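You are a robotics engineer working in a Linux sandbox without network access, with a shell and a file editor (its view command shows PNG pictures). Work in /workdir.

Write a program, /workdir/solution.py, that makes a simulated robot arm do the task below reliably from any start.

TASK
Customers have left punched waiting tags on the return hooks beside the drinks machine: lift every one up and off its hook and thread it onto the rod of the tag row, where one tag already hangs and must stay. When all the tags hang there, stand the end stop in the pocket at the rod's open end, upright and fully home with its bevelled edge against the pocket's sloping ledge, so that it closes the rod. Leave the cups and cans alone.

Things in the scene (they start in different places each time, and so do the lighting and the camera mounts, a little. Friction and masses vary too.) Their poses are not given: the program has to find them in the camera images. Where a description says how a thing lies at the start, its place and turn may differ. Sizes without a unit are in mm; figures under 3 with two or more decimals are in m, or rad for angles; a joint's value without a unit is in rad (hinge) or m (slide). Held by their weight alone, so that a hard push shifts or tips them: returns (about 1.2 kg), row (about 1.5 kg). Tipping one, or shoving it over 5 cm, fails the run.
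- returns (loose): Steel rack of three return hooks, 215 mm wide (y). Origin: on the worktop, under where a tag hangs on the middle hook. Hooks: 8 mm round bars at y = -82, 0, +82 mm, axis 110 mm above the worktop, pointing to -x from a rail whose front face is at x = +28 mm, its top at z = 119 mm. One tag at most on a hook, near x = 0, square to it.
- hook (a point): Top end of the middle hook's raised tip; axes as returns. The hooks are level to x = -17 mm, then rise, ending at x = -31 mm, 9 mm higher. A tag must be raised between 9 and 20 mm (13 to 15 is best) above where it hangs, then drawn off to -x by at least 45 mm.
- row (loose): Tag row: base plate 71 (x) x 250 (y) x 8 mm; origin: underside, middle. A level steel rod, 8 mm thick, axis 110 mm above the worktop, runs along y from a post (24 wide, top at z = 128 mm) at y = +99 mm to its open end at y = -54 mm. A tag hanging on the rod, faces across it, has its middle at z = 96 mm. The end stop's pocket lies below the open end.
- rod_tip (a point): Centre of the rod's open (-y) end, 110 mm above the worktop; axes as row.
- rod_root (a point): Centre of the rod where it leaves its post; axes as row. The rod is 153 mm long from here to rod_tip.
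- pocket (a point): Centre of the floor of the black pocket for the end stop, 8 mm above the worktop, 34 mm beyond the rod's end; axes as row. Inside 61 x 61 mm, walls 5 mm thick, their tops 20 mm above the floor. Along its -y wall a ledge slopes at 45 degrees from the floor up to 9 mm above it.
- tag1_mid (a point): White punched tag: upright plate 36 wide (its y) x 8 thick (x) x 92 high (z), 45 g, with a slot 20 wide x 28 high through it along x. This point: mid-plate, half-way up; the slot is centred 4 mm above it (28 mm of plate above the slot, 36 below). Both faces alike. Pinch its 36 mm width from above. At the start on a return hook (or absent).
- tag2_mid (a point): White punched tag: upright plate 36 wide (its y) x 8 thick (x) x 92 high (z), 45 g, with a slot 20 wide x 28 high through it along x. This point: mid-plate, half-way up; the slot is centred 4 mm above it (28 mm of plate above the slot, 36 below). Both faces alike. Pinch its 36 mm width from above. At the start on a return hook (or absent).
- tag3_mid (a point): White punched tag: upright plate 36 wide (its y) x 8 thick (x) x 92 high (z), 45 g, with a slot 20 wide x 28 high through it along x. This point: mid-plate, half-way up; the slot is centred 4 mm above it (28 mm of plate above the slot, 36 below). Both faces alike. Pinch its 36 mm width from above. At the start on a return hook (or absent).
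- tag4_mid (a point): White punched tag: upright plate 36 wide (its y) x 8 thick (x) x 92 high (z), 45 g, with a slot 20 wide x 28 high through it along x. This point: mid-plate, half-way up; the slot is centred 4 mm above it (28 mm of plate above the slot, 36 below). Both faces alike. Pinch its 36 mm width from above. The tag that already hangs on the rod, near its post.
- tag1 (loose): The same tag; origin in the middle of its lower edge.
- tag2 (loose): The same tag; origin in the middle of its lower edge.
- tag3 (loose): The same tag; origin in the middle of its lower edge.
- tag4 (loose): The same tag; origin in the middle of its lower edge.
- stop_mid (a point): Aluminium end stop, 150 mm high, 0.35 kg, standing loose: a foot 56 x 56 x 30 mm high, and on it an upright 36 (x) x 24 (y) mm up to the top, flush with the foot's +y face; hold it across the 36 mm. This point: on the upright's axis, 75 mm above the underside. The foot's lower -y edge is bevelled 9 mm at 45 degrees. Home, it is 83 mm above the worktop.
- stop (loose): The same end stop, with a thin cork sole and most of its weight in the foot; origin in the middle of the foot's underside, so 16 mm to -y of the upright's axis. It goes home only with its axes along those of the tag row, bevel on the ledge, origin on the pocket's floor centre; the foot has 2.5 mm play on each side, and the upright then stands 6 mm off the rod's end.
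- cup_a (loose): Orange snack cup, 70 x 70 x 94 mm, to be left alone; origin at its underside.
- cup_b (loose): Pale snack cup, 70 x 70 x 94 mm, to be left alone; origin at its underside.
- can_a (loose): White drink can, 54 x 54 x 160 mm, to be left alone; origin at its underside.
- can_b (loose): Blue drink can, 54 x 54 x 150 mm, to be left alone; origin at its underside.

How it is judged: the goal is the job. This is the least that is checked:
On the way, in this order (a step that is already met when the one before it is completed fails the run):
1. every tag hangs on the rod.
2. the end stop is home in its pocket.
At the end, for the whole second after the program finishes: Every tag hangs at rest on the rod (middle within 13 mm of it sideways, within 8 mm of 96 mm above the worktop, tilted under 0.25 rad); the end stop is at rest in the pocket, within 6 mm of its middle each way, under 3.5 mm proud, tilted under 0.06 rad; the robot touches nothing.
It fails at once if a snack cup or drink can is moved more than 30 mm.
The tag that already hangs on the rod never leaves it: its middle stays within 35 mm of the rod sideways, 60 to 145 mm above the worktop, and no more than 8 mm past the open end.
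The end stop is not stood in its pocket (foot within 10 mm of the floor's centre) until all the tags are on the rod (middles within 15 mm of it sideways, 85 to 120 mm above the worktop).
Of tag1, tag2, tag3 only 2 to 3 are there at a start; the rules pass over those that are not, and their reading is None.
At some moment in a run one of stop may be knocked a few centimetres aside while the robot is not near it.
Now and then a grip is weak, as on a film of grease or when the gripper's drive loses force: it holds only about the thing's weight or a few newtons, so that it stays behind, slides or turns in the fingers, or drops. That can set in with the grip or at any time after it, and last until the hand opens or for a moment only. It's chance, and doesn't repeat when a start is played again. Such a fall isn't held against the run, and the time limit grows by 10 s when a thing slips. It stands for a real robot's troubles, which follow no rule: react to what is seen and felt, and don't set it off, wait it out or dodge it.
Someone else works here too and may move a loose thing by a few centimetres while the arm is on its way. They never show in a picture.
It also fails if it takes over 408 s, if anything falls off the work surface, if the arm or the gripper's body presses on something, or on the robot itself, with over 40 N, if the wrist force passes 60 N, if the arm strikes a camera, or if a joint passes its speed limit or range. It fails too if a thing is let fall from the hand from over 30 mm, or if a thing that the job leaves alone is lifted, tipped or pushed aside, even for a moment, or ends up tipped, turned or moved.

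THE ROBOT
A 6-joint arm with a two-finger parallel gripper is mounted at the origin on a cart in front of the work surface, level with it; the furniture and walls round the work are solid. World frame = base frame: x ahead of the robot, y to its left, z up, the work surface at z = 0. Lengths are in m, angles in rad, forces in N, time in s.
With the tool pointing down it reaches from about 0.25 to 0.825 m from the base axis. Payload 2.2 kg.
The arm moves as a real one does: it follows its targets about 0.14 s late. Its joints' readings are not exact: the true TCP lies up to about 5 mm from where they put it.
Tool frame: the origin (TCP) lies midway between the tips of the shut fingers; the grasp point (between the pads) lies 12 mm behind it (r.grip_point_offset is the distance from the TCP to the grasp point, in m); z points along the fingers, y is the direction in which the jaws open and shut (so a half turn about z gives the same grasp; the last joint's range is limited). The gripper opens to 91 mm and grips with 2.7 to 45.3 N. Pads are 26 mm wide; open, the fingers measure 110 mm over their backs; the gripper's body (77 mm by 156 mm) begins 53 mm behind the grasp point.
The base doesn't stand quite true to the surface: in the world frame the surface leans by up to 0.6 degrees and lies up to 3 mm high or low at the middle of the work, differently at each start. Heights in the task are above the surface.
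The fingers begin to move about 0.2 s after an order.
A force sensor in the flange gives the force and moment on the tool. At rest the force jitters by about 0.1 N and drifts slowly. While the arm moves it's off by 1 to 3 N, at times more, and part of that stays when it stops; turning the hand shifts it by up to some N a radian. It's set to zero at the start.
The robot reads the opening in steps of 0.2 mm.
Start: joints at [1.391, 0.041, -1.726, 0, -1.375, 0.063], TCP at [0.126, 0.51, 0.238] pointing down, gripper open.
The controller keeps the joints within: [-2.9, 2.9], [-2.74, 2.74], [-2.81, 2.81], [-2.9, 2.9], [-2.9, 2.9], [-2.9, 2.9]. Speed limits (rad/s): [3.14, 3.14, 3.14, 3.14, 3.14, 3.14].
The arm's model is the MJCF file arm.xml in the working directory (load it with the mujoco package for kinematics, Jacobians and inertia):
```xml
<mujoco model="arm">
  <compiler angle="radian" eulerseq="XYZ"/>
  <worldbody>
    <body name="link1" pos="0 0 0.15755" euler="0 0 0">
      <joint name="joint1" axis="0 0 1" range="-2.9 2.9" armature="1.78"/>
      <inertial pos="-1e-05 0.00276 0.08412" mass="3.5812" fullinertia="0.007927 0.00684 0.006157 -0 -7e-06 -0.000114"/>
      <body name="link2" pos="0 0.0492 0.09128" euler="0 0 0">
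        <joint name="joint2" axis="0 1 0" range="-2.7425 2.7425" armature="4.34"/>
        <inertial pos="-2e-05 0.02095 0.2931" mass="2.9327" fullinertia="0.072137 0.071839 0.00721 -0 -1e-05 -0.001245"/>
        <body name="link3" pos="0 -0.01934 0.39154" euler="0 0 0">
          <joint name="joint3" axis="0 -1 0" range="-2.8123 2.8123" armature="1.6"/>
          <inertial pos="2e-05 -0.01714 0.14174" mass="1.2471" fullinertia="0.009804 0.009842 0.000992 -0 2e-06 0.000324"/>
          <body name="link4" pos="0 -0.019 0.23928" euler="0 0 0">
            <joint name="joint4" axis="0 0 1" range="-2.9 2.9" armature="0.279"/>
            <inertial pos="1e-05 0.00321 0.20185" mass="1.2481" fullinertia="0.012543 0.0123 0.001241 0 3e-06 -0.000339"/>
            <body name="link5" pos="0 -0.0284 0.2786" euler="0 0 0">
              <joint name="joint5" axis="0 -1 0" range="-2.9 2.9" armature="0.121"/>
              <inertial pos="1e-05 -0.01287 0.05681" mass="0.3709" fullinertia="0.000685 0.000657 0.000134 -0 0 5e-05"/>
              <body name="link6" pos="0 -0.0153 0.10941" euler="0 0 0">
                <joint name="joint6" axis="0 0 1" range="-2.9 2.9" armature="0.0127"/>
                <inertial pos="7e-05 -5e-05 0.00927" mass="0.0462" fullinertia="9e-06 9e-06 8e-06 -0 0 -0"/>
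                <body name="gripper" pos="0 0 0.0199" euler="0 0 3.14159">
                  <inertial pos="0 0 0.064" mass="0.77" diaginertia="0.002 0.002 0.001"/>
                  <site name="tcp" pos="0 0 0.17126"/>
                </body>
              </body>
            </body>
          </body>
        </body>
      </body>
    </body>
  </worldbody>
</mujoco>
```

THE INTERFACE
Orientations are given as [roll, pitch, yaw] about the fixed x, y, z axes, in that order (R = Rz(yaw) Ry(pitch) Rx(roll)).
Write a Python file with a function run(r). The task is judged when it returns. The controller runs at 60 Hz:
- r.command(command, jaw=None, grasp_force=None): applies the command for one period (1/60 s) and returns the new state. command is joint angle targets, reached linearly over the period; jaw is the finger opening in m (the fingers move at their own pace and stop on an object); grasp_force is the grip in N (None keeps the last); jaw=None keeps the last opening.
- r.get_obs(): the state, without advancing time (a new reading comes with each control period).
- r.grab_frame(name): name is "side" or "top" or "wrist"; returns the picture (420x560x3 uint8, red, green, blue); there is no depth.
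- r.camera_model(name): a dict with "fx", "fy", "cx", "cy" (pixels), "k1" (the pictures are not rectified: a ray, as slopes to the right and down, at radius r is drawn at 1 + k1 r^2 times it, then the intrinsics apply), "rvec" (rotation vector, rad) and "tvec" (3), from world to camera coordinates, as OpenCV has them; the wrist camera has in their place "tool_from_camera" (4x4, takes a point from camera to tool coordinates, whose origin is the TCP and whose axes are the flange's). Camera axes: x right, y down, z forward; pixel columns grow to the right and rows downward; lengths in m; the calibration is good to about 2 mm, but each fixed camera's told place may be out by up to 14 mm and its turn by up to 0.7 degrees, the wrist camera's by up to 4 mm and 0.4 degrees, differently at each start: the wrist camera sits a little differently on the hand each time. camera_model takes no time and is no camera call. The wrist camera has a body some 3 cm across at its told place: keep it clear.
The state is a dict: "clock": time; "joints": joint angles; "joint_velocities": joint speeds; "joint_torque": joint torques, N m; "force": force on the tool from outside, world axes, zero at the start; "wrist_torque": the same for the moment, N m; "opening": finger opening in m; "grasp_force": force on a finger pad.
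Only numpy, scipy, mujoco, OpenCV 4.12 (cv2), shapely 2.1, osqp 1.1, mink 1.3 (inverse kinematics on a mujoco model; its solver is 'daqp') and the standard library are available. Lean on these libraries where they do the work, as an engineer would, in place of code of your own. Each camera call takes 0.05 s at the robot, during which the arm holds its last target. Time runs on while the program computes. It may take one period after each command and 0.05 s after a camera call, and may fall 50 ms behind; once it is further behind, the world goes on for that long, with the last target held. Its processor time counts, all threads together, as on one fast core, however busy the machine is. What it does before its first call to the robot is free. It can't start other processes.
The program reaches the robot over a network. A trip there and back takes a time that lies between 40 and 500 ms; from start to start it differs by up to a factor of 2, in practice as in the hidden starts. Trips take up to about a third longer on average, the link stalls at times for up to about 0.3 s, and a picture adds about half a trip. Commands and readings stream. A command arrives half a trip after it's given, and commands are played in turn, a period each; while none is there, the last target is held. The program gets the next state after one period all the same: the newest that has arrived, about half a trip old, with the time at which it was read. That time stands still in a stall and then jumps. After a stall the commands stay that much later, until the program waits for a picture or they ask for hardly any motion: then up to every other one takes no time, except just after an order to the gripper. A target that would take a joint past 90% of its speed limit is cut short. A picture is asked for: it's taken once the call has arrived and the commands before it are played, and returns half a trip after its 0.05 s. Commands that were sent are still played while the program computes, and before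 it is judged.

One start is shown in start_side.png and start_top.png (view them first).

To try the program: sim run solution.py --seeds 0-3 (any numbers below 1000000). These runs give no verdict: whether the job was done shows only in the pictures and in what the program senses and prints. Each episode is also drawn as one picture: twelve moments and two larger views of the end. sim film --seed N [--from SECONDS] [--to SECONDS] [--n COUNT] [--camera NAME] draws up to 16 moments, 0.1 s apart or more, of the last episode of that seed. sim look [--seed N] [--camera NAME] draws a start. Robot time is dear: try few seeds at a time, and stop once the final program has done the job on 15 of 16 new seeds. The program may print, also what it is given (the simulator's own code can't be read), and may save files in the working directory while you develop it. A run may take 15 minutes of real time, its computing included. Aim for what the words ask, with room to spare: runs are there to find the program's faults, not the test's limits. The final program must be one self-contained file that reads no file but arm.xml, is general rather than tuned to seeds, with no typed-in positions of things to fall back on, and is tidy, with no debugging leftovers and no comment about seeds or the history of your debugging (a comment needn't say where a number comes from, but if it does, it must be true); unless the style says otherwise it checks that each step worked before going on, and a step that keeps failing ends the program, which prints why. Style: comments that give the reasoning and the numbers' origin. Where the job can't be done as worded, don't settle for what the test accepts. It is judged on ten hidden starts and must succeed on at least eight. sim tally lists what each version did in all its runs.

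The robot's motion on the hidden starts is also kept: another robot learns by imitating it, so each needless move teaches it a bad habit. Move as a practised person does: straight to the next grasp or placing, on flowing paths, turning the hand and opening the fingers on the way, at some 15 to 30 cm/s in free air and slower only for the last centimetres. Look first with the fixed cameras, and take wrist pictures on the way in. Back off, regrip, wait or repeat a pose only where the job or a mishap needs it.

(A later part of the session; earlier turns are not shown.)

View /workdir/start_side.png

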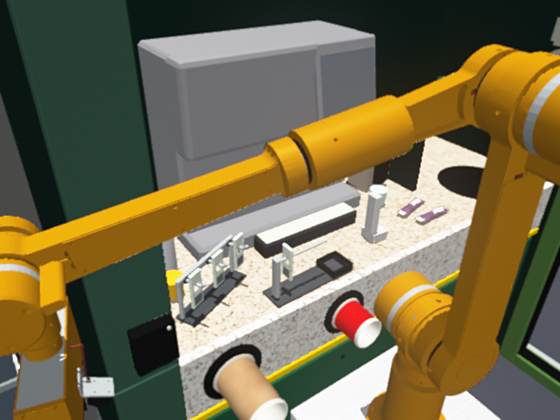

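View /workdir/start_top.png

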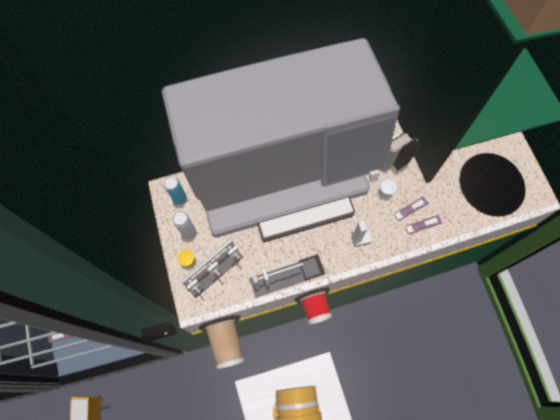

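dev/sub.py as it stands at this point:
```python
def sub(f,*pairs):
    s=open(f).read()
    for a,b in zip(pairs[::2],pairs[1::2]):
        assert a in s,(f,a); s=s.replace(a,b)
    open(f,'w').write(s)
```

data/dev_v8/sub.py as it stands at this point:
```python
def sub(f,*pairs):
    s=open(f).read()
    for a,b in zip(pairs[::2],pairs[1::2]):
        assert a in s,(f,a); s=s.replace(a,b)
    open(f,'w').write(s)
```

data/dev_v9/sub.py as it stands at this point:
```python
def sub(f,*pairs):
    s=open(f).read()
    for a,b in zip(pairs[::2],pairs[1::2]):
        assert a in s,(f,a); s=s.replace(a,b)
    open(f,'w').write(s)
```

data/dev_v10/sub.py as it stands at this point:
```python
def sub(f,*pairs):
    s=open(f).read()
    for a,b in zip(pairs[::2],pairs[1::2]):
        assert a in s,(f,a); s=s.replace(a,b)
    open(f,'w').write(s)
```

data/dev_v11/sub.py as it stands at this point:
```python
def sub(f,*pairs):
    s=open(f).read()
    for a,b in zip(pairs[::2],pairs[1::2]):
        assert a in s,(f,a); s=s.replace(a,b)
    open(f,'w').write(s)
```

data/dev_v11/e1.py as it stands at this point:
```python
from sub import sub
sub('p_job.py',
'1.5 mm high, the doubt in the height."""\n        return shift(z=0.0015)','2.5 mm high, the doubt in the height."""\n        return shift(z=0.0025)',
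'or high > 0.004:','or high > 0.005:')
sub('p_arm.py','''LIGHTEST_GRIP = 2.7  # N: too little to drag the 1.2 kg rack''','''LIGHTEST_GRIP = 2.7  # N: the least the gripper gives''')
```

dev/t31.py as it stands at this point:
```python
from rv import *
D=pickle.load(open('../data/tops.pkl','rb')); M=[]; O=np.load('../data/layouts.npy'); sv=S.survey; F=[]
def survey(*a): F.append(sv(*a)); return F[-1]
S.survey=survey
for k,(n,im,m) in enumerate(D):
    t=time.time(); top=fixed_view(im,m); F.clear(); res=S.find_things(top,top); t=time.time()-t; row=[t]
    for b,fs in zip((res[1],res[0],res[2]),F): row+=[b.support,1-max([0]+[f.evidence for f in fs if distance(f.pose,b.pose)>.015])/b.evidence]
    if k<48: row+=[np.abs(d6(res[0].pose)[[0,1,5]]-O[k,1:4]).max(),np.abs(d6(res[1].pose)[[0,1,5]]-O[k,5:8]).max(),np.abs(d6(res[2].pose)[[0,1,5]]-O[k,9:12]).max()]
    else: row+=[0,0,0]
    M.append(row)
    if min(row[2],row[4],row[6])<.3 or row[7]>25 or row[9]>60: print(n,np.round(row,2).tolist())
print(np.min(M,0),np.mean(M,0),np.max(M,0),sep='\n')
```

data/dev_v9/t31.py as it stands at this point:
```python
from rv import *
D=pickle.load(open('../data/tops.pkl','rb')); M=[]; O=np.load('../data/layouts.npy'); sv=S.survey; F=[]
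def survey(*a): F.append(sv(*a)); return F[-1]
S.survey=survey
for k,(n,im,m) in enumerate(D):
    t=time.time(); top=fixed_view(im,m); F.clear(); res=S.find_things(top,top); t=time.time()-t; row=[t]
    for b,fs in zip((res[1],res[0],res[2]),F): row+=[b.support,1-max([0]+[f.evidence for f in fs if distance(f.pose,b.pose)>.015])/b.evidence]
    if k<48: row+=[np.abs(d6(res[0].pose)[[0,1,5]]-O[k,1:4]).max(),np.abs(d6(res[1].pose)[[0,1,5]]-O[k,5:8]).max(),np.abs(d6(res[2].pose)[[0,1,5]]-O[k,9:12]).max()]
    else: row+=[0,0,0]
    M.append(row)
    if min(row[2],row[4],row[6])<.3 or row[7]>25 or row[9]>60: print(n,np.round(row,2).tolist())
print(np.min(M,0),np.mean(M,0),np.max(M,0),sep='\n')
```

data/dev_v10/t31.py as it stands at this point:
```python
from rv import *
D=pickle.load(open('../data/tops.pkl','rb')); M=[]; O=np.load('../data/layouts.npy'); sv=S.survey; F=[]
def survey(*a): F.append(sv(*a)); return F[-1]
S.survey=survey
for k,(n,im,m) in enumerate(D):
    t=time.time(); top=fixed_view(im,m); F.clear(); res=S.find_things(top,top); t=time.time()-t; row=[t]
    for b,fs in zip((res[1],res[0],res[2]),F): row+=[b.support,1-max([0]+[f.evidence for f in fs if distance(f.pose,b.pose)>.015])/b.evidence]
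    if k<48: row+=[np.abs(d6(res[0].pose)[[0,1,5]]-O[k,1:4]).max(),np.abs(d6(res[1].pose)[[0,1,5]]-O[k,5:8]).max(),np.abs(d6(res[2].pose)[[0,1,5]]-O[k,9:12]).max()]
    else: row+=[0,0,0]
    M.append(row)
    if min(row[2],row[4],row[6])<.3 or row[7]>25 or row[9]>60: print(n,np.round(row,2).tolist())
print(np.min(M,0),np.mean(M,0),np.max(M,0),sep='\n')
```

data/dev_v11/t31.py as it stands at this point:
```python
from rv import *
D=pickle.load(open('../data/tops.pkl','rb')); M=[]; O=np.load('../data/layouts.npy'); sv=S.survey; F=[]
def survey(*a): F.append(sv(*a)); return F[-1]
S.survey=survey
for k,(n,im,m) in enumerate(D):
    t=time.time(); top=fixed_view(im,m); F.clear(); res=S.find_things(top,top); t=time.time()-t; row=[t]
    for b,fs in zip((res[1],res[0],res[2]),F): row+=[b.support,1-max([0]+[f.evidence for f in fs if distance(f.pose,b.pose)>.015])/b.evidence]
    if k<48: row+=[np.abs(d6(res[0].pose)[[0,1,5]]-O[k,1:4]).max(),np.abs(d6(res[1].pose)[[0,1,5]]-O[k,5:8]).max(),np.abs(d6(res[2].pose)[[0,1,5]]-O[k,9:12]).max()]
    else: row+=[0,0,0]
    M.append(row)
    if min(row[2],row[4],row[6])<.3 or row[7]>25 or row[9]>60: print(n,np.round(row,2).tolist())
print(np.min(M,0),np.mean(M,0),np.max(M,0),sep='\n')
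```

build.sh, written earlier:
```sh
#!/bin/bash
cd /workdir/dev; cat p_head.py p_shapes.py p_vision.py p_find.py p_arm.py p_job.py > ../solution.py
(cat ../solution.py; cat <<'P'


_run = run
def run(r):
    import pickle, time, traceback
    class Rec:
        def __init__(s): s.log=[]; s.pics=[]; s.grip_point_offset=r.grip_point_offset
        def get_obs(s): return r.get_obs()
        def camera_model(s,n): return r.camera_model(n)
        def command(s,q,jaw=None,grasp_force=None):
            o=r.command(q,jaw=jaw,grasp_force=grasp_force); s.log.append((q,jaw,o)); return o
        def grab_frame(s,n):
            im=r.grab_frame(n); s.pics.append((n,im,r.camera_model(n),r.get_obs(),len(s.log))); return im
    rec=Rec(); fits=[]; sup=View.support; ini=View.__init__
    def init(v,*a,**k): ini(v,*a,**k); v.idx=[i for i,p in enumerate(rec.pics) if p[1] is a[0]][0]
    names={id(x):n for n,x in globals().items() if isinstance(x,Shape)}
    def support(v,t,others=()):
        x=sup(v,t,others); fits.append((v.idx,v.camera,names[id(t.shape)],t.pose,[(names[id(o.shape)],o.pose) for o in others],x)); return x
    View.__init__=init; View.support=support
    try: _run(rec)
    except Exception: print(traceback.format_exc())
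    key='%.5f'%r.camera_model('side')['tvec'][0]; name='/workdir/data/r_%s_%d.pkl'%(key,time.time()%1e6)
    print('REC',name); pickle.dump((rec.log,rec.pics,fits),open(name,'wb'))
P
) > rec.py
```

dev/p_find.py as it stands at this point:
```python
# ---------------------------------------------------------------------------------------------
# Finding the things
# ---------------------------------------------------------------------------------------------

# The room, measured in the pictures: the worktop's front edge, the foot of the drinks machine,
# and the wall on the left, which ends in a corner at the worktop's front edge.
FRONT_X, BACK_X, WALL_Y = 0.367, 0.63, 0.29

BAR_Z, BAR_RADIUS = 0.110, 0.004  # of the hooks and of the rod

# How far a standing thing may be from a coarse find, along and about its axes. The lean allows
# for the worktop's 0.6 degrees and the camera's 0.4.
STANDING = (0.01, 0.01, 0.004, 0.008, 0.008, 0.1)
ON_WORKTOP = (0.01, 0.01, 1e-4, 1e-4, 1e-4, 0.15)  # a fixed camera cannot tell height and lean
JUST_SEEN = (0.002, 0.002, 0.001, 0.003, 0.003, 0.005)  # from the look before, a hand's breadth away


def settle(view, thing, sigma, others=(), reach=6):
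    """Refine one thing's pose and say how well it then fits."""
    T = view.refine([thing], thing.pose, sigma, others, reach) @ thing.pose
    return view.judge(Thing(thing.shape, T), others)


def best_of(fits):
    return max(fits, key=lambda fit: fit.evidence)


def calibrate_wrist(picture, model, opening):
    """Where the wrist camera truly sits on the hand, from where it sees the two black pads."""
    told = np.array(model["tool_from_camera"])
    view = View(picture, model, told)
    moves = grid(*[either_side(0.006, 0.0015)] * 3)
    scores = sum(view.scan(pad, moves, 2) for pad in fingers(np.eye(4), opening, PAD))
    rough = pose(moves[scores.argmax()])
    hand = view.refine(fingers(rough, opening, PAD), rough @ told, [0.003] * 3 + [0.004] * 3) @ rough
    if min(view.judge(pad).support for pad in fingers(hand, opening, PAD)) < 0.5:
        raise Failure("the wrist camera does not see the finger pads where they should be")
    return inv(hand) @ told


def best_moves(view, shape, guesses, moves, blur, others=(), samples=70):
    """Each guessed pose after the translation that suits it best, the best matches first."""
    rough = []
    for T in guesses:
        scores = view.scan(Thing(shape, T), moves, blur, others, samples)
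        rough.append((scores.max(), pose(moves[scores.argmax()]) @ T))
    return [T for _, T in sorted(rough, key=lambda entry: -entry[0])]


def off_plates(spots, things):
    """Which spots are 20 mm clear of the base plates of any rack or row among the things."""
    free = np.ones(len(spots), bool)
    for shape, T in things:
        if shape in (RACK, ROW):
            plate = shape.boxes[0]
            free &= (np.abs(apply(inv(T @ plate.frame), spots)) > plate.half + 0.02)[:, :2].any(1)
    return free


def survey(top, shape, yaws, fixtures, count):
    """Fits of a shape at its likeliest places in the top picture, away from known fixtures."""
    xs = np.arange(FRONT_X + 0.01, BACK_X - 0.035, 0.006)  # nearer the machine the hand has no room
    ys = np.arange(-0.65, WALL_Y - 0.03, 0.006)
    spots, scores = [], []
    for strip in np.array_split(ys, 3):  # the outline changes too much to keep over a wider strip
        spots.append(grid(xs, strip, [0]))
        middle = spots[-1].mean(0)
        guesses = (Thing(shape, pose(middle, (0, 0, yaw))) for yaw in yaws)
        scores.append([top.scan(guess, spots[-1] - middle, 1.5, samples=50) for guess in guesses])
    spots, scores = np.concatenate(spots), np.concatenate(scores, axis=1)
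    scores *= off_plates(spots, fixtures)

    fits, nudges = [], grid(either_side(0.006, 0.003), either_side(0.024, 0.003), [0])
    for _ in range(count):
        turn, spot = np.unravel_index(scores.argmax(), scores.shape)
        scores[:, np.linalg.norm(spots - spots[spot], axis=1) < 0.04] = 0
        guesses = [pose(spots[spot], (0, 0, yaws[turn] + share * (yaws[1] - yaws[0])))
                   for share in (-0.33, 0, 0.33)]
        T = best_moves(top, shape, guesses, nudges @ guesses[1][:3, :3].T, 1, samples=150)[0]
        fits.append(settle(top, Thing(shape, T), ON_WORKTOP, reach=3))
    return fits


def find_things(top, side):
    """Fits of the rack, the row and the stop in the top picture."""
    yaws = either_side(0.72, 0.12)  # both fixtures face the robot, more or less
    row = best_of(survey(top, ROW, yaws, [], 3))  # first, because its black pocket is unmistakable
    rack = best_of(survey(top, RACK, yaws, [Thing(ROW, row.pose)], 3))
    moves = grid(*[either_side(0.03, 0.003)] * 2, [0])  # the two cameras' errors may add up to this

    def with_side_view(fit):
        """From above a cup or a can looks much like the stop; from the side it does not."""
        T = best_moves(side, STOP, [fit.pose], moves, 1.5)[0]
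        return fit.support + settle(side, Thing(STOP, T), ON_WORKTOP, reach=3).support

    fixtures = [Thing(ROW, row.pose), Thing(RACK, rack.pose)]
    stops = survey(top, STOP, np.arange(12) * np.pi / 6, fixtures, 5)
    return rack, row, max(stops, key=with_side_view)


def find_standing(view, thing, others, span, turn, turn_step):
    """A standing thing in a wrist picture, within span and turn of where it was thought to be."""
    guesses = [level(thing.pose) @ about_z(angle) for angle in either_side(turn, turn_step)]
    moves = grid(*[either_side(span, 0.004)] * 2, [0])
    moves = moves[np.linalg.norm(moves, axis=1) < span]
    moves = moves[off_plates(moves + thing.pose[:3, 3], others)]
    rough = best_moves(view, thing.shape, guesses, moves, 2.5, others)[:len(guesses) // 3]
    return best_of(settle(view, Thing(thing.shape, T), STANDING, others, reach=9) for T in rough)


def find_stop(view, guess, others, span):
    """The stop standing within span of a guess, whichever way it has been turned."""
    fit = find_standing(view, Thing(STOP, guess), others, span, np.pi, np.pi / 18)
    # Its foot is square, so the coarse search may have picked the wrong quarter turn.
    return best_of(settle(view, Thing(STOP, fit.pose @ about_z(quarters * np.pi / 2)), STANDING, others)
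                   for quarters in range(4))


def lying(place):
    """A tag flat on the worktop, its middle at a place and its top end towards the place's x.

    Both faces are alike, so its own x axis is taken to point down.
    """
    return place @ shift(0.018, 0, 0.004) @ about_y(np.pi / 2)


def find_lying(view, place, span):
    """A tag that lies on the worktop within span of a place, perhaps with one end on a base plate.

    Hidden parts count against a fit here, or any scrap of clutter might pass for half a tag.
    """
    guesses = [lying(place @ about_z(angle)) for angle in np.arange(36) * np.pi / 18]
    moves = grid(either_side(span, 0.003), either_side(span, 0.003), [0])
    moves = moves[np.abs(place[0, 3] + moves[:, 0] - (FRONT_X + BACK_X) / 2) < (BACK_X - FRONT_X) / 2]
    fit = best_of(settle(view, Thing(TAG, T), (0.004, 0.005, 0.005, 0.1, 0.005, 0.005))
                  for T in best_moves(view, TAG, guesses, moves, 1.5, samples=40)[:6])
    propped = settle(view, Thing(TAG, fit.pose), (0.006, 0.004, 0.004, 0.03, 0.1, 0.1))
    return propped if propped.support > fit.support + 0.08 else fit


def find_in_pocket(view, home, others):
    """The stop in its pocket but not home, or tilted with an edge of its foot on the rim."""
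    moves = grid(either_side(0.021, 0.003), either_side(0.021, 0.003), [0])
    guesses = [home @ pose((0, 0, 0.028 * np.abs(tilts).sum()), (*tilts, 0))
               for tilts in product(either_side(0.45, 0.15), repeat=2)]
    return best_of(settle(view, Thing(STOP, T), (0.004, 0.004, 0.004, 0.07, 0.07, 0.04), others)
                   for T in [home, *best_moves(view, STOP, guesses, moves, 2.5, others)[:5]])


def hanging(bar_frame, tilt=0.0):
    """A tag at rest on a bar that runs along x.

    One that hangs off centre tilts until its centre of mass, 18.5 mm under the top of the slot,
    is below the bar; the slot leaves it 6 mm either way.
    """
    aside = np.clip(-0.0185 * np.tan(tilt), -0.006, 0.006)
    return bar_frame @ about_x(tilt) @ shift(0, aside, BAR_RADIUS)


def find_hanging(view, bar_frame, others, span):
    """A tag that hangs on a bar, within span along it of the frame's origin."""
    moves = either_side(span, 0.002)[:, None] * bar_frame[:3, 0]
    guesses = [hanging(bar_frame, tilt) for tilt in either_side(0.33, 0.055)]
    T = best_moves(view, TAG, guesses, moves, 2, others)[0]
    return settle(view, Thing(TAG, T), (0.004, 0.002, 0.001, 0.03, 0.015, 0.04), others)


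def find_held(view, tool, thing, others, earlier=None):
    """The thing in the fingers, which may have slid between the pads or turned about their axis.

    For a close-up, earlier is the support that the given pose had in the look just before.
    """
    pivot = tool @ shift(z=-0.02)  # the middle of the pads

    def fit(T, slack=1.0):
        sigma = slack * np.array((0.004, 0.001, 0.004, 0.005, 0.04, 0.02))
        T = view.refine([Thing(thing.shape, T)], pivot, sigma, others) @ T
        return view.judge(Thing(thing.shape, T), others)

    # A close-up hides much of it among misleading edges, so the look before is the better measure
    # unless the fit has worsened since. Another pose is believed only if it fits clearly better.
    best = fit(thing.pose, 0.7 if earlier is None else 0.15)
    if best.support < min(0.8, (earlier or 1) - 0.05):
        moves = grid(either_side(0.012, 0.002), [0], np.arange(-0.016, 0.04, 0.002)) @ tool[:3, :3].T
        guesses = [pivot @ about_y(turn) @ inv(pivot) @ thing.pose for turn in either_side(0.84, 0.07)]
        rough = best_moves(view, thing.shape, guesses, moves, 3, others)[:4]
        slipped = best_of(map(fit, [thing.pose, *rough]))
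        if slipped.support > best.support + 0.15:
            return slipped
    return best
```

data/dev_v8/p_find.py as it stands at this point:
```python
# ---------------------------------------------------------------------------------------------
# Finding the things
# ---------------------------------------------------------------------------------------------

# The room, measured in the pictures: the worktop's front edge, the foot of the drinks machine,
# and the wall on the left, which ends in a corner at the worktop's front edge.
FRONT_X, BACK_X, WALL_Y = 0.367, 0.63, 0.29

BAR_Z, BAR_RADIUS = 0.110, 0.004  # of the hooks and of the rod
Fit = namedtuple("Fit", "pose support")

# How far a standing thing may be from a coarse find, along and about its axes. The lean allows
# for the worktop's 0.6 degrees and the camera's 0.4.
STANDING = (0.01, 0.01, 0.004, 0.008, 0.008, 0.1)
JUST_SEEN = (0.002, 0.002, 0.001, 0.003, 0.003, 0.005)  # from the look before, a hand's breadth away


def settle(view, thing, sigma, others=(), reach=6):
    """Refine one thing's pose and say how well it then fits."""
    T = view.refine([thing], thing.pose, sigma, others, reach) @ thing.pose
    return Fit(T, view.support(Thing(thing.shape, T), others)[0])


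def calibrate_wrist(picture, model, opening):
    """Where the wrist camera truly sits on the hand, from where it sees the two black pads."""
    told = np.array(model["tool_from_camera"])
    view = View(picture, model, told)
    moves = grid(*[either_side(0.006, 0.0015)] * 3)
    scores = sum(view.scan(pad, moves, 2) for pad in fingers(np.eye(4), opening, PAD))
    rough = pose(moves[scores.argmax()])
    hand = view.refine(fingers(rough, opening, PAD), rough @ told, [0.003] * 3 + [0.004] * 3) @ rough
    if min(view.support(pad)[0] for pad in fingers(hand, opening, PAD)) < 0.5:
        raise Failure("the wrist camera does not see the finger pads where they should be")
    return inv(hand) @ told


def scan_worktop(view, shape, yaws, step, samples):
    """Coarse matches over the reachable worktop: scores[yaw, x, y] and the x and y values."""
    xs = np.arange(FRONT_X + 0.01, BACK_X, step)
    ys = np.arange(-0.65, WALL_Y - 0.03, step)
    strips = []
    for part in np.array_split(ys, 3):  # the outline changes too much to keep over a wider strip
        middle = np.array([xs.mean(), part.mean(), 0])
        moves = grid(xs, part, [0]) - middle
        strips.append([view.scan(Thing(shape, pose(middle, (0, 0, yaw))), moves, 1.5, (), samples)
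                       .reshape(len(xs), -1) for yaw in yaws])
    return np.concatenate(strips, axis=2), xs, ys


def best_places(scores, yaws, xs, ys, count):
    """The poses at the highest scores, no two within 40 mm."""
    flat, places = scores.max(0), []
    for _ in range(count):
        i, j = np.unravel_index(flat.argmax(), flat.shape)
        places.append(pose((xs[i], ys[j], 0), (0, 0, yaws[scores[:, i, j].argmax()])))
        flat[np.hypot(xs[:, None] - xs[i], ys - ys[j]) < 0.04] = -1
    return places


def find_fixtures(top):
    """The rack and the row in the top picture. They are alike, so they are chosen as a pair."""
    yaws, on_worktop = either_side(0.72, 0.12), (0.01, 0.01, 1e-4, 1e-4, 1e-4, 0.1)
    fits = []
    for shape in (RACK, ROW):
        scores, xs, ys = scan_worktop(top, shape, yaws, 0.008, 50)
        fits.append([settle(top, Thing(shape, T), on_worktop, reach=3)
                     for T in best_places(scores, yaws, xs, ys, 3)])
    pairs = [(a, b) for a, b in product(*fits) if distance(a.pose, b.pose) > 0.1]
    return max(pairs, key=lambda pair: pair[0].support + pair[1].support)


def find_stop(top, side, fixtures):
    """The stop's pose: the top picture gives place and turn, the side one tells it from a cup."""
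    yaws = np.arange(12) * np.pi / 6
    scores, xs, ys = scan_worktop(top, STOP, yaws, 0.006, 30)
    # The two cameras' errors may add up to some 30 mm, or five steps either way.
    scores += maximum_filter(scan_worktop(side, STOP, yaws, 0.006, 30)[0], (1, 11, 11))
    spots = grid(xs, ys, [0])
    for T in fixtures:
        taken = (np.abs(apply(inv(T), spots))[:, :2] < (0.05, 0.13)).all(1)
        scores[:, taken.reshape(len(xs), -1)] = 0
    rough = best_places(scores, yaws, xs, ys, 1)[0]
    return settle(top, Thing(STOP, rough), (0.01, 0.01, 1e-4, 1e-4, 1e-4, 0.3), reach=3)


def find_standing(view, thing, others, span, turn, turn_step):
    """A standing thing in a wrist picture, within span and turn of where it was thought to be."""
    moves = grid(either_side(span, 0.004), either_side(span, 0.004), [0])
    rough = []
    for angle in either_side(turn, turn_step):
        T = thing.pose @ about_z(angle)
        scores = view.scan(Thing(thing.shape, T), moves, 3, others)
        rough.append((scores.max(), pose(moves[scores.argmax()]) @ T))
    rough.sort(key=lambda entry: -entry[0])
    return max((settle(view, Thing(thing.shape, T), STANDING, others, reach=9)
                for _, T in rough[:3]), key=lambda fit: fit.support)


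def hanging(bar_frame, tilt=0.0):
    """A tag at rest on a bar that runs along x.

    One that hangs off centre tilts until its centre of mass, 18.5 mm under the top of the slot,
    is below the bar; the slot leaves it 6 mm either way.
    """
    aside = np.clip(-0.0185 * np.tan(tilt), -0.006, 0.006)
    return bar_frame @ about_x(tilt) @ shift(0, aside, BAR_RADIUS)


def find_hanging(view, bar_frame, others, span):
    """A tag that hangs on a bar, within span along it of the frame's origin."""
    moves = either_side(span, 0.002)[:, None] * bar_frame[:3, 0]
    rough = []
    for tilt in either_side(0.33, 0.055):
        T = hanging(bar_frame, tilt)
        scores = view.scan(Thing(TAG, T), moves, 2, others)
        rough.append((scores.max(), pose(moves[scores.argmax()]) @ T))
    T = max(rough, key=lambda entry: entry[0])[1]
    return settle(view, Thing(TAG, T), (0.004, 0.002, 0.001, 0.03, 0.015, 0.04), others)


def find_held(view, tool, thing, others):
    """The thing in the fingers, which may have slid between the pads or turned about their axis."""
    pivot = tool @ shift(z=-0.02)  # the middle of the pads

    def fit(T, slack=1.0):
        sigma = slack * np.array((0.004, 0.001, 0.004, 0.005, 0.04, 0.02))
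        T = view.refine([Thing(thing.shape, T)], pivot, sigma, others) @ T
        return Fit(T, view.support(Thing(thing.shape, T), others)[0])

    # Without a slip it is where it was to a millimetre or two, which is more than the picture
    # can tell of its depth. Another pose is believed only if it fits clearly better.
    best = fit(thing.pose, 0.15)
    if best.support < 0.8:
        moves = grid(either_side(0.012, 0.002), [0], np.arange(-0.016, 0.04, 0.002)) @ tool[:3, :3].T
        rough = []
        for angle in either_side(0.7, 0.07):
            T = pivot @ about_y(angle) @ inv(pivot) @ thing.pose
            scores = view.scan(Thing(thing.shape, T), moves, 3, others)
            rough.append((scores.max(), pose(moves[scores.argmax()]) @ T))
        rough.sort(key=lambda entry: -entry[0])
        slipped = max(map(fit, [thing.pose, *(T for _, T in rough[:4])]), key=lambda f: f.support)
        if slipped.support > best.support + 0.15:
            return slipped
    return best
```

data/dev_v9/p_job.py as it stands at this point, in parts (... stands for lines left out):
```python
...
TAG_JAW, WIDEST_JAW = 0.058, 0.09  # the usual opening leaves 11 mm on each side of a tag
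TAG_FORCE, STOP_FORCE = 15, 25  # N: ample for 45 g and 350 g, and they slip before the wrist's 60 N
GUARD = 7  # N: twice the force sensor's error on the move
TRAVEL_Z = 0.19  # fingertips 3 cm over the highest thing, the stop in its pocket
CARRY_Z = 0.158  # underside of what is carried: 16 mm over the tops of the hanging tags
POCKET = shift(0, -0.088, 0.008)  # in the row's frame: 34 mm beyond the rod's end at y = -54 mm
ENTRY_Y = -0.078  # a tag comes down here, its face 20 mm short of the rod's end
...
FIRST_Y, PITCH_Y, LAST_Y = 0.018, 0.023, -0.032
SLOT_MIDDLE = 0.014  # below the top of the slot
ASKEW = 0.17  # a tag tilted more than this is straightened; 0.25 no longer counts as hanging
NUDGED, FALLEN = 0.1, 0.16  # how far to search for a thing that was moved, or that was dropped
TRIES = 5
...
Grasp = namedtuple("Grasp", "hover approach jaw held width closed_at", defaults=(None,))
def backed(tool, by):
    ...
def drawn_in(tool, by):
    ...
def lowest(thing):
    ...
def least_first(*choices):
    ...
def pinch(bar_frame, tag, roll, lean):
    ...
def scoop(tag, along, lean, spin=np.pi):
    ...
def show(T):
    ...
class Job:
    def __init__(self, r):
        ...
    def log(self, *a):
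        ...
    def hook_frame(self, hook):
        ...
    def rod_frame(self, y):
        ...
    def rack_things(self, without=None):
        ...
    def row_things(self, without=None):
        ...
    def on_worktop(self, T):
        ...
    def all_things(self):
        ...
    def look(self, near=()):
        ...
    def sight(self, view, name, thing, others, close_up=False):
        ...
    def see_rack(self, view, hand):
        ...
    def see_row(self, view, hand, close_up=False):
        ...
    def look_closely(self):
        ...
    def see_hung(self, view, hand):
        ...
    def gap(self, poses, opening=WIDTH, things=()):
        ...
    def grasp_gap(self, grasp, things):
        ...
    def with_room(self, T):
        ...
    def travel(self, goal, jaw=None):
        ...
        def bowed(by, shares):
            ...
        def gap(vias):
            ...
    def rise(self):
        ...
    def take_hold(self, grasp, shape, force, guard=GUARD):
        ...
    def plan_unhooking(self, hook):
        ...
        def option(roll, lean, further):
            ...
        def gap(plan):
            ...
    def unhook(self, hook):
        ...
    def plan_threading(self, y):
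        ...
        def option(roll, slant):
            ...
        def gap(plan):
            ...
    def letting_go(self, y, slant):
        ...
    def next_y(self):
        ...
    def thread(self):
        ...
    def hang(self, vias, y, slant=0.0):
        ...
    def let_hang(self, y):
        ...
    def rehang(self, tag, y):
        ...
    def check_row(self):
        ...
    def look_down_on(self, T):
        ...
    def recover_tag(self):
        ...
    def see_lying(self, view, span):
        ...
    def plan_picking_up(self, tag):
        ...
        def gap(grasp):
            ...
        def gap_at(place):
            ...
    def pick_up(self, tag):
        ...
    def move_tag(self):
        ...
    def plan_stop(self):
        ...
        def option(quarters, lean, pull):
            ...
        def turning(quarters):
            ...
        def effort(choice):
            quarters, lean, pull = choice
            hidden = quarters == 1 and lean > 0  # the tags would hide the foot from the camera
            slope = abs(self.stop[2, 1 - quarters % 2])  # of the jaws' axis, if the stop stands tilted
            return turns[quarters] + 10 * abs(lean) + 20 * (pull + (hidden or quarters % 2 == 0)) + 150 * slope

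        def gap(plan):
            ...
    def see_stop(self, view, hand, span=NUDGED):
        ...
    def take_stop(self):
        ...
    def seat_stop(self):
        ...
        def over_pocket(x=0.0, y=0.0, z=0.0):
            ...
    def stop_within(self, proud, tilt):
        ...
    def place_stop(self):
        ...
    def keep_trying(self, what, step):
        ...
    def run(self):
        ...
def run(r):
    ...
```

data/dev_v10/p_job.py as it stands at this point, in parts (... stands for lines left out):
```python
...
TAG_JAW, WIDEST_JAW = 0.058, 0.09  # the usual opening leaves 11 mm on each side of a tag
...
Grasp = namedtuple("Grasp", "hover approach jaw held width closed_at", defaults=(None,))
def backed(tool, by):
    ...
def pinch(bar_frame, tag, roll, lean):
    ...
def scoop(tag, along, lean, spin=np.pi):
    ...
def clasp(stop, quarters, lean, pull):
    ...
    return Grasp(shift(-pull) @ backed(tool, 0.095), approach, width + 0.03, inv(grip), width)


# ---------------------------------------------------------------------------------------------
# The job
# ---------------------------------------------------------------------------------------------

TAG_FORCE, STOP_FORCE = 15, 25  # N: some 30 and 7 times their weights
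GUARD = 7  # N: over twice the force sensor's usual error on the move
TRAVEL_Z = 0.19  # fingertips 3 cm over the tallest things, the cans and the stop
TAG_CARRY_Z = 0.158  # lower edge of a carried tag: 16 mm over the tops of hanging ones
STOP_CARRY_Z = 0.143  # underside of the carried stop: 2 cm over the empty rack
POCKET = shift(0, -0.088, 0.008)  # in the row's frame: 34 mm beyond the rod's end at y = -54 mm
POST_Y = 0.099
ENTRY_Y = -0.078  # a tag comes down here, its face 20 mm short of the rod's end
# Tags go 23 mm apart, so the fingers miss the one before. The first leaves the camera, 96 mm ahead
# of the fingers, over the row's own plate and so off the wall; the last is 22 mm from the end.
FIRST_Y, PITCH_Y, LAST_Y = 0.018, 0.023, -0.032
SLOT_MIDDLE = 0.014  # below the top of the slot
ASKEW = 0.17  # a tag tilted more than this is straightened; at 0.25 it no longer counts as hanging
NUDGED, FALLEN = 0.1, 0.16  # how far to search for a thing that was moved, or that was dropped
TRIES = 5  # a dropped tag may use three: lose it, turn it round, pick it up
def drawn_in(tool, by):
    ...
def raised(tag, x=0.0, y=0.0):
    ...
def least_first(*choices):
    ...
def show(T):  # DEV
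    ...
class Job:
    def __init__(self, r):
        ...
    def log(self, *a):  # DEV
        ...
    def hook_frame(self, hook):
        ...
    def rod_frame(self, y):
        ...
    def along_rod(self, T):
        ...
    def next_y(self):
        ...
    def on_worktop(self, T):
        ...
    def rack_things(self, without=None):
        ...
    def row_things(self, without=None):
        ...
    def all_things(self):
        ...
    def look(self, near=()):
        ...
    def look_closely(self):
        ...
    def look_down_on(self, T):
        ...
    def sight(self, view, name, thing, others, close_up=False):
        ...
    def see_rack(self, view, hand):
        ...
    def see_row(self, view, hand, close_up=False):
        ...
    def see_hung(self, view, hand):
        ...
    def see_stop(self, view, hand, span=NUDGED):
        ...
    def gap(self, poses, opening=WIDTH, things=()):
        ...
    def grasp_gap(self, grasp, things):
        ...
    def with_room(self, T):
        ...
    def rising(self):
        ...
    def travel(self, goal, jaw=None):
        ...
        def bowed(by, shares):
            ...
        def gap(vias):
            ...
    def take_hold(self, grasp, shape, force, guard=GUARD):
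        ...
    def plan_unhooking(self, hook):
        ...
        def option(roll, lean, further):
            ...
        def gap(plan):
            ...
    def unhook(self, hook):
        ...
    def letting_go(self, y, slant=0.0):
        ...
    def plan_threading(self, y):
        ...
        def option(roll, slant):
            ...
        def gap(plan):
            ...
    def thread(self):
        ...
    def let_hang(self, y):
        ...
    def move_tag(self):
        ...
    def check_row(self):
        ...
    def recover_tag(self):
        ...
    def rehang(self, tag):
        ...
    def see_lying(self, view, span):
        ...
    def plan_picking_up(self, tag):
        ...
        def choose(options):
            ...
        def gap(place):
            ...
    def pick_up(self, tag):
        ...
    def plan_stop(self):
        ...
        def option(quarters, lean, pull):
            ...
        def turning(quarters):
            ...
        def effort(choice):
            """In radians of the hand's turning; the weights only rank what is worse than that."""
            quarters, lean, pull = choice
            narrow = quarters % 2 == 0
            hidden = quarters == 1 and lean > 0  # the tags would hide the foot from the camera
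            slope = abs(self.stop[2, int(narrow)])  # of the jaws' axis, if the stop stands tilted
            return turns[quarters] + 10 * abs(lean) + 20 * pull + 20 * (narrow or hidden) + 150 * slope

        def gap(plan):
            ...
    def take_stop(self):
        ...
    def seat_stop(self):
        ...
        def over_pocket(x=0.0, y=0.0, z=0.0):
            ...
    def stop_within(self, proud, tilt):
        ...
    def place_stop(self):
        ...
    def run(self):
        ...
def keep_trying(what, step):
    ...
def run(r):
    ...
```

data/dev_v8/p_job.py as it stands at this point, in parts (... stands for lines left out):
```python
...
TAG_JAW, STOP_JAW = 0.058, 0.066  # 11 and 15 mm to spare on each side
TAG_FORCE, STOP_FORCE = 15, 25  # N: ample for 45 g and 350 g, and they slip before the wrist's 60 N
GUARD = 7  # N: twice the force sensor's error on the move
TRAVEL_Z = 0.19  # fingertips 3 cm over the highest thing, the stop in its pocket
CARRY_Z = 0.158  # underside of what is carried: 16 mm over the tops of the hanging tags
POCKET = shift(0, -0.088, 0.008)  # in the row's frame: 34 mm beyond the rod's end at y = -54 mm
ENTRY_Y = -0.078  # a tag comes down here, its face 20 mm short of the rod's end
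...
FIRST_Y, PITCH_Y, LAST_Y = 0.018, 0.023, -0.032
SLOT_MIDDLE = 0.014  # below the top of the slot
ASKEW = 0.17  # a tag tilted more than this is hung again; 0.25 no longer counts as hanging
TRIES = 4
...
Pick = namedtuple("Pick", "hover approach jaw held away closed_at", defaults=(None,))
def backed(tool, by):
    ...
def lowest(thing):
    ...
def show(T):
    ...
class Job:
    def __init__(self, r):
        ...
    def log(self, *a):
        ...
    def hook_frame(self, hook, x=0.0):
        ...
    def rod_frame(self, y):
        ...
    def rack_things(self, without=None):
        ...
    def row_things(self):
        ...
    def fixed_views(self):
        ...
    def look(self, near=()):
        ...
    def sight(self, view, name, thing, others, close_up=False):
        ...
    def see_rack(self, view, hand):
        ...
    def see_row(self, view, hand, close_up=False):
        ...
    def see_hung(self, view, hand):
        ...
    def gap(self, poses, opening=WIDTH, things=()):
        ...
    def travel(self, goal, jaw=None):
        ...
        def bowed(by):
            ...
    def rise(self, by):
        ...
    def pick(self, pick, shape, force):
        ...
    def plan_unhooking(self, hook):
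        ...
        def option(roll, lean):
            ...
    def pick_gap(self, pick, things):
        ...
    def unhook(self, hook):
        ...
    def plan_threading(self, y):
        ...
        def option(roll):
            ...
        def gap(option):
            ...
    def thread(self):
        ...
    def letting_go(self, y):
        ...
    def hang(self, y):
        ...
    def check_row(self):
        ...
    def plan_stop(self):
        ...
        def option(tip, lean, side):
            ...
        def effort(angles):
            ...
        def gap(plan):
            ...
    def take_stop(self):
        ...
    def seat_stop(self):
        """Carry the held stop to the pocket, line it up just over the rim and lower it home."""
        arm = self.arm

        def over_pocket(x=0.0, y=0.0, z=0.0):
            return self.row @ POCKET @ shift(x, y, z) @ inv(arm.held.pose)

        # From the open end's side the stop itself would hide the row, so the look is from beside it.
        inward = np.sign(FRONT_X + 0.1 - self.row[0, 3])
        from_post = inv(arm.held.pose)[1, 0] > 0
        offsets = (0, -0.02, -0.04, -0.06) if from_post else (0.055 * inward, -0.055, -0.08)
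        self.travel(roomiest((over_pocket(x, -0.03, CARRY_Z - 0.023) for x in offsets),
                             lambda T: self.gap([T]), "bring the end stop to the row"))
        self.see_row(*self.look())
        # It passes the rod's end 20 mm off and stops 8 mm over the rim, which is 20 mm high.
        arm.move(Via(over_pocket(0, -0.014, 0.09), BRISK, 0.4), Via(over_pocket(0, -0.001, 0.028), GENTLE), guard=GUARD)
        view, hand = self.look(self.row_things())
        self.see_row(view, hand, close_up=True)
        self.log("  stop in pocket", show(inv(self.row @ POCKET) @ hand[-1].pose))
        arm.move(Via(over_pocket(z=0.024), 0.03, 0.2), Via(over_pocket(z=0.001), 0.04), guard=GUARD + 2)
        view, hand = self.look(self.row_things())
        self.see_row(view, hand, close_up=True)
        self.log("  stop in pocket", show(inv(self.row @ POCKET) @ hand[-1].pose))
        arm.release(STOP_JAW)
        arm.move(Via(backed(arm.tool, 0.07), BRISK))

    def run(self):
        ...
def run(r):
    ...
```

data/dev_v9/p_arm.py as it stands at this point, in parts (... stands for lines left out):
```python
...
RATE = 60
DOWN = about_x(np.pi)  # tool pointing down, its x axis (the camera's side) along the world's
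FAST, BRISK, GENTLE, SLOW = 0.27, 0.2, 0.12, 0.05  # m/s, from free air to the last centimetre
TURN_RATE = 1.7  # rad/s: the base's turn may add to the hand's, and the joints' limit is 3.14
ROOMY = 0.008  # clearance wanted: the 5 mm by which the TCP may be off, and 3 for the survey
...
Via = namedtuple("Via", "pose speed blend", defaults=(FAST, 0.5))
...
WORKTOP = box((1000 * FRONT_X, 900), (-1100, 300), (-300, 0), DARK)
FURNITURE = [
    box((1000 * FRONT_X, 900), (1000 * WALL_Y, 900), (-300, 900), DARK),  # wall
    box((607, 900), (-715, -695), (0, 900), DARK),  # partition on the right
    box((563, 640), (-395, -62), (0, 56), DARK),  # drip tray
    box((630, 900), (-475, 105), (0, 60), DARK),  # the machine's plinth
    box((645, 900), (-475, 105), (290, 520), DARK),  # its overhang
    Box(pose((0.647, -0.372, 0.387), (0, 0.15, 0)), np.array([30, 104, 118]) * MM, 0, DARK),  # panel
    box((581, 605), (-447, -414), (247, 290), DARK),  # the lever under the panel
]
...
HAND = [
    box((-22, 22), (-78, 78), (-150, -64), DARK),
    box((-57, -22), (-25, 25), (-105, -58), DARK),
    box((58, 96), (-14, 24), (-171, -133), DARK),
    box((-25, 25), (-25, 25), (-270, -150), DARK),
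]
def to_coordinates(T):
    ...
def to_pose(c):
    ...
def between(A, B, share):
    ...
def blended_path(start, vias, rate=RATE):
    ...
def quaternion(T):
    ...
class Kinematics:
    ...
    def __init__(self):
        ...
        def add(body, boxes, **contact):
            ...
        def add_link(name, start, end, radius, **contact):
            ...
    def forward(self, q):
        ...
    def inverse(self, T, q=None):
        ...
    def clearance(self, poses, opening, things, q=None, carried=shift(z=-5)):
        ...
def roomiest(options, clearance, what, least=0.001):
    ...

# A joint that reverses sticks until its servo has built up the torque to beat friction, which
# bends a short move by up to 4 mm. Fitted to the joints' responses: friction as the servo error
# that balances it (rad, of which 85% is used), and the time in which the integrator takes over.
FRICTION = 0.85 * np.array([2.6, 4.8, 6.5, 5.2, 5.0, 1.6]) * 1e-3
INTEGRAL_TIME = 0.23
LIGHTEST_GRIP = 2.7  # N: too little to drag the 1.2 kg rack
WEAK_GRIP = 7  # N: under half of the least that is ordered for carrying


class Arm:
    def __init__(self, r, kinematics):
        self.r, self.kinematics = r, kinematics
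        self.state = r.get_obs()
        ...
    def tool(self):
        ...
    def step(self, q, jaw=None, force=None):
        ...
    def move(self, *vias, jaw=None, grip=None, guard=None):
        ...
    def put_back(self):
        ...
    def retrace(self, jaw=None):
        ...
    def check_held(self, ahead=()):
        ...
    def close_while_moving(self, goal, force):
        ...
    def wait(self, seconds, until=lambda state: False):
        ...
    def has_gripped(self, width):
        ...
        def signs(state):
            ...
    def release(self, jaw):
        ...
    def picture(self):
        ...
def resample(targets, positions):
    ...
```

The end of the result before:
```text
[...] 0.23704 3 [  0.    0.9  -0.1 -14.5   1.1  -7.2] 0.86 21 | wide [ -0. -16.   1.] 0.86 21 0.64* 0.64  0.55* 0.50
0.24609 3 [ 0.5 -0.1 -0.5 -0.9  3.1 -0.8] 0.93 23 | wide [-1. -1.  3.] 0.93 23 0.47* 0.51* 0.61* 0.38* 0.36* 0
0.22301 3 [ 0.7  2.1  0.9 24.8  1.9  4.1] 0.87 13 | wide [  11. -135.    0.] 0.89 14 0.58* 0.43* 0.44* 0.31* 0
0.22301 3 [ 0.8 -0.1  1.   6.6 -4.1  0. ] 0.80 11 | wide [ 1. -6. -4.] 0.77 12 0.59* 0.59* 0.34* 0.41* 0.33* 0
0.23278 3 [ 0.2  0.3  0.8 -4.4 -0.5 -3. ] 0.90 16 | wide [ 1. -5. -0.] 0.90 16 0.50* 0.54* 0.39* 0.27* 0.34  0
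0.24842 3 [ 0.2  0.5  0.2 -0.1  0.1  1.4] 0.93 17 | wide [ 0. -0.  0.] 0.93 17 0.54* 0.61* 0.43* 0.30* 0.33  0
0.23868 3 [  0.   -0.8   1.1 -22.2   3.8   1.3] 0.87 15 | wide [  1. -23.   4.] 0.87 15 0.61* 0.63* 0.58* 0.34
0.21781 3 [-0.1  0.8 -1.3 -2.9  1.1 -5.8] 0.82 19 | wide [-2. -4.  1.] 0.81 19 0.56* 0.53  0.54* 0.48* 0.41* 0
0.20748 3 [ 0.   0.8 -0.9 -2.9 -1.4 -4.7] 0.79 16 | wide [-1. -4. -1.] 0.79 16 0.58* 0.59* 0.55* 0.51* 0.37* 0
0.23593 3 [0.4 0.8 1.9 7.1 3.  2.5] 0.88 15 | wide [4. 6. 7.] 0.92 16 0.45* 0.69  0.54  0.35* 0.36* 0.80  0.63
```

```bash
cd /workdir/dev && python t18.py > ../data/o1; cat > e1.py <<'E'
from sub import sub
sub('p_find.py',
'''    best = fit(thing.pose, 0.7 if earlier is None else 0.15)
''','''    if earlier is None:
        best = best_of(fit(turned(angle), 0.7) for angle in (0, -0.03, 0.03))
    else:
        best = fit(thing.pose, 0.15)
''',
'''        guesses = [pivot @ about_y(turn) @ inv(pivot) @ thing.pose for turn in either_side(0.84, 0.07)]
        rough = best_moves(view, thing.shape, guesses, moves, 3, others)[:4]
''','''        rough = best_moves(view, thing.shape, map(turned, either_side(0.84, 0.07)), moves, 3, others)[:4]
''',
'''    def fit(T, slack=1.0):''','''    def turned(angle):
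        return pivot @ about_y(angle) @ inv(pivot) @ thing.pose

    def fit(T, slack=1.0):''',
'''        rough = best_moves(view, thing.shape, map(turned, either_side(0.84, 0.07)), moves, 3, others)[:4]
        slipped = best_of(map(fit, [thing.pose, *rough]))
''','''        rough = best_moves(view, thing.shape, map(turned, either_side(0.84, 0.07)), moves, 3, others)
        slipped = best_of(map(fit, [thing.pose, *rough[:4]]))
''')
sub('p_job.py',
'''            hidden = quarters == 1 and lean > 0  # the tags would hide the foot from the camera
''','''            # With the camera on the rod's side the foot is hidden by the tags if the hand leans
            # that way, and more and more by the upright if it leans the other.
            hidden = (quarters == 1) * (1 if lean > 0 else -lean)
''','20 * (narrow or hidden)','20 * (narrow + hidden)',
'''                 Via(over_pocket(0, -0.001, 0.028), GENTLE), guard=GUARD)
''','''                 Via(over_pocket(0, -0.001, 0.028), GENTLE), guard=GUARD)
        arm.step(arm.target, 0.0, SEATING_FORCE)
''',
'''TAG_FORCE, STOP_FORCE = 15, 25  # N: some 30 and 7 times their weights
''','''TAG_FORCE, STOP_FORCE = 15, 25  # N: some 30 and 7 times their weights
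# The guard acts a network trip late, so a stop that lands on the rim must be able to slide in the
# fingers. It does at up to twice the grip.
SEATING_FORCE = 12
''')
sub('p_arm.py','WEAK_GRIP = 7  # N: under half of the least that is ordered for carrying','WEAK_GRIP = 7  # N: under half of the least that is ordered for lifting')
E
python e1.py; cd ..; dev/build.sh; cd dev; python t47.py; python t18.py > ../data/o2; tail -1 ../data/o1 ../data/o2; grep -c NARROW ../data/o1 ../data/o2; python t31.py; python t12.py | grep -c FAIL; cat t18.py
```

```text
0.22391 cam side y -1.00 lean 0.00 sd [0.  0.  0.1] max [0.1 0.2 0.5] [0.1 0.7 0.9]
0.21676 cam side y -0.98 lean 0.19 sd [0.  0.  0.1] max [0.1 0.4 0.3] [0.1 0.4 0.1]
0.23109 cam side y 1.00 lean -0.01 sd [0.  0.1 0.2] max [0.1 0.4 0.7] [0.1 0.5 0.9]
0.24421 cam side y 0.83 lean 0.56 sd [0.  5.4 0.7] max [ 0.2 12.2  2.5] [ 0.1 12.   2.1]
0.22936 cam side y 0.00 lean -0.41 sd [0.2 0.  0.3] max [0.7 0.2 1.5] [0.7 0.2 0.8]
0.22573 cam side y -1.00 lean -0.00 sd [0.  0.  0.1] max [0.1 0.3 0.6] [0.  0.7 0.8]
0.21658 cam side y -1.00 lean -0.01 sd [0.  0.  0.1] max [0.  0.2 0.4] [0.1 1.5 1.2]
0.23704 cam side y -1.00 lean -0.01 sd [0.  0.  0.1] max [0.  0.2 0.6] [0.1 0.3 0.8]
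0.24609 cam side y 0.00 lean -0.01 sd [0.1 0.  0.3] max [0.5 0.2 1.1] [0.4 0.2 0.4]
0.22301 cam side y 0.98 lean 0.21 sd [0.  0.1 0.3] max [0.1 0.2 0.6] [0.1 0.3 0.4]
0.23278 cam side y 1.00 lean -0.01 sd [0.  0.  0.2] max [0.1 0.3 0.5] [0.1 0.8 0.5]
0.24842 cam side y 1.00 lean -0.01 sd [0.  0.  0.1] max [0.1 0.2 0.2] [0.1 0.5 0.3]
0.23868 cam side y -0.98 lean 0.20 sd [0.  0.  0.1] max [0.  0.1 0.4] [0.  0.3 0.4]
0.21781 cam side y -1.00 lean -0.01 sd [0.  0.  0.1] max [0.  0.2 0.3] [0.  0.5 0.4]
0.20748 cam side y -1.00 lean -0.01 sd [0.  0.  0.1] max [0.  0.2 0.3] [0.  0.4 0.2]
0.23593 cam side y 0.98 lean 0.18 sd [0.  0.1 0.4] max [0.1 0.2 1.7] [0.1 0.3 1.5]
../data/o1:17
../data/o2:17
[0.32 0.62 0.52 0.56 0.4  0.7  0.59 0.   0.   0.  ]
[ 0.33  0.73  0.79  0.7   0.64  0.84  0.79  2.12  0.23 12.34]
[ 0.36  0.78  1.    0.83  1.    0.93  1.   16.65  1.26 56.31]
0
from t12 import *
S.find_standing=lambda v,t,*a,**k:Fit(t.pose,1,1); S.settle=lambda v,t,*a,**k:Fit(t.pose,1,1); S.print=lambda *a:None; S.find_stop=lambda v,g,o,s:Fit(g,1,20); S.find_in_pocket=lambda v,h,o:Fit(h,1,30)
rng=np.random.default_rng(1); from collections import Counter; C=Counter()
for row in R:
  for k in range(10):
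    j=J(row); a=rng.uniform(0,6.28); d=rng.uniform(.03,.07); j.stop=shift(d*np.cos(a),d*np.sin(a))@j.stop@about_z(rng.uniform(-3,3))
    if not .39<j.stop[0,3]<.565: continue
    if min(np.max(np.abs(apply(inv(T),j.stop[:3,3]))[:2]-(.075,.16)) for T in (j.row,j.rack@shift(x=.02)))<0: continue
    j.waiting={}; j.hung=[hanging(inv(j.row)@j.rod_frame(y)) for y in (.072,.018,-.005,-.028)]; C['n']+=1
    j.r.q=j.arm.target=K.inverse(j.rod_frame(-.03)@shift(z=.08)@DOWN); j.way_out=[]; t=time.time()
    try: j.place_stop(); C['ok']+=1
    except Failure as e: j.out.append('FAIL %s'%e)
    t=time.time()-t; g=min([1]+[K.clearance([K.forward(q)],o,(),q) for q,o in j.r.Q[::4]])
    if g<.005 or any(o[0] in 'FN' for o in j.out): print(int(row[0]),np.round(j.stop[:2,3],3).tolist(),'cpu %.1f gap %.0f'%(t,g*1000),j.out)
print(C)
tail: option used in invalid context -- 1
```

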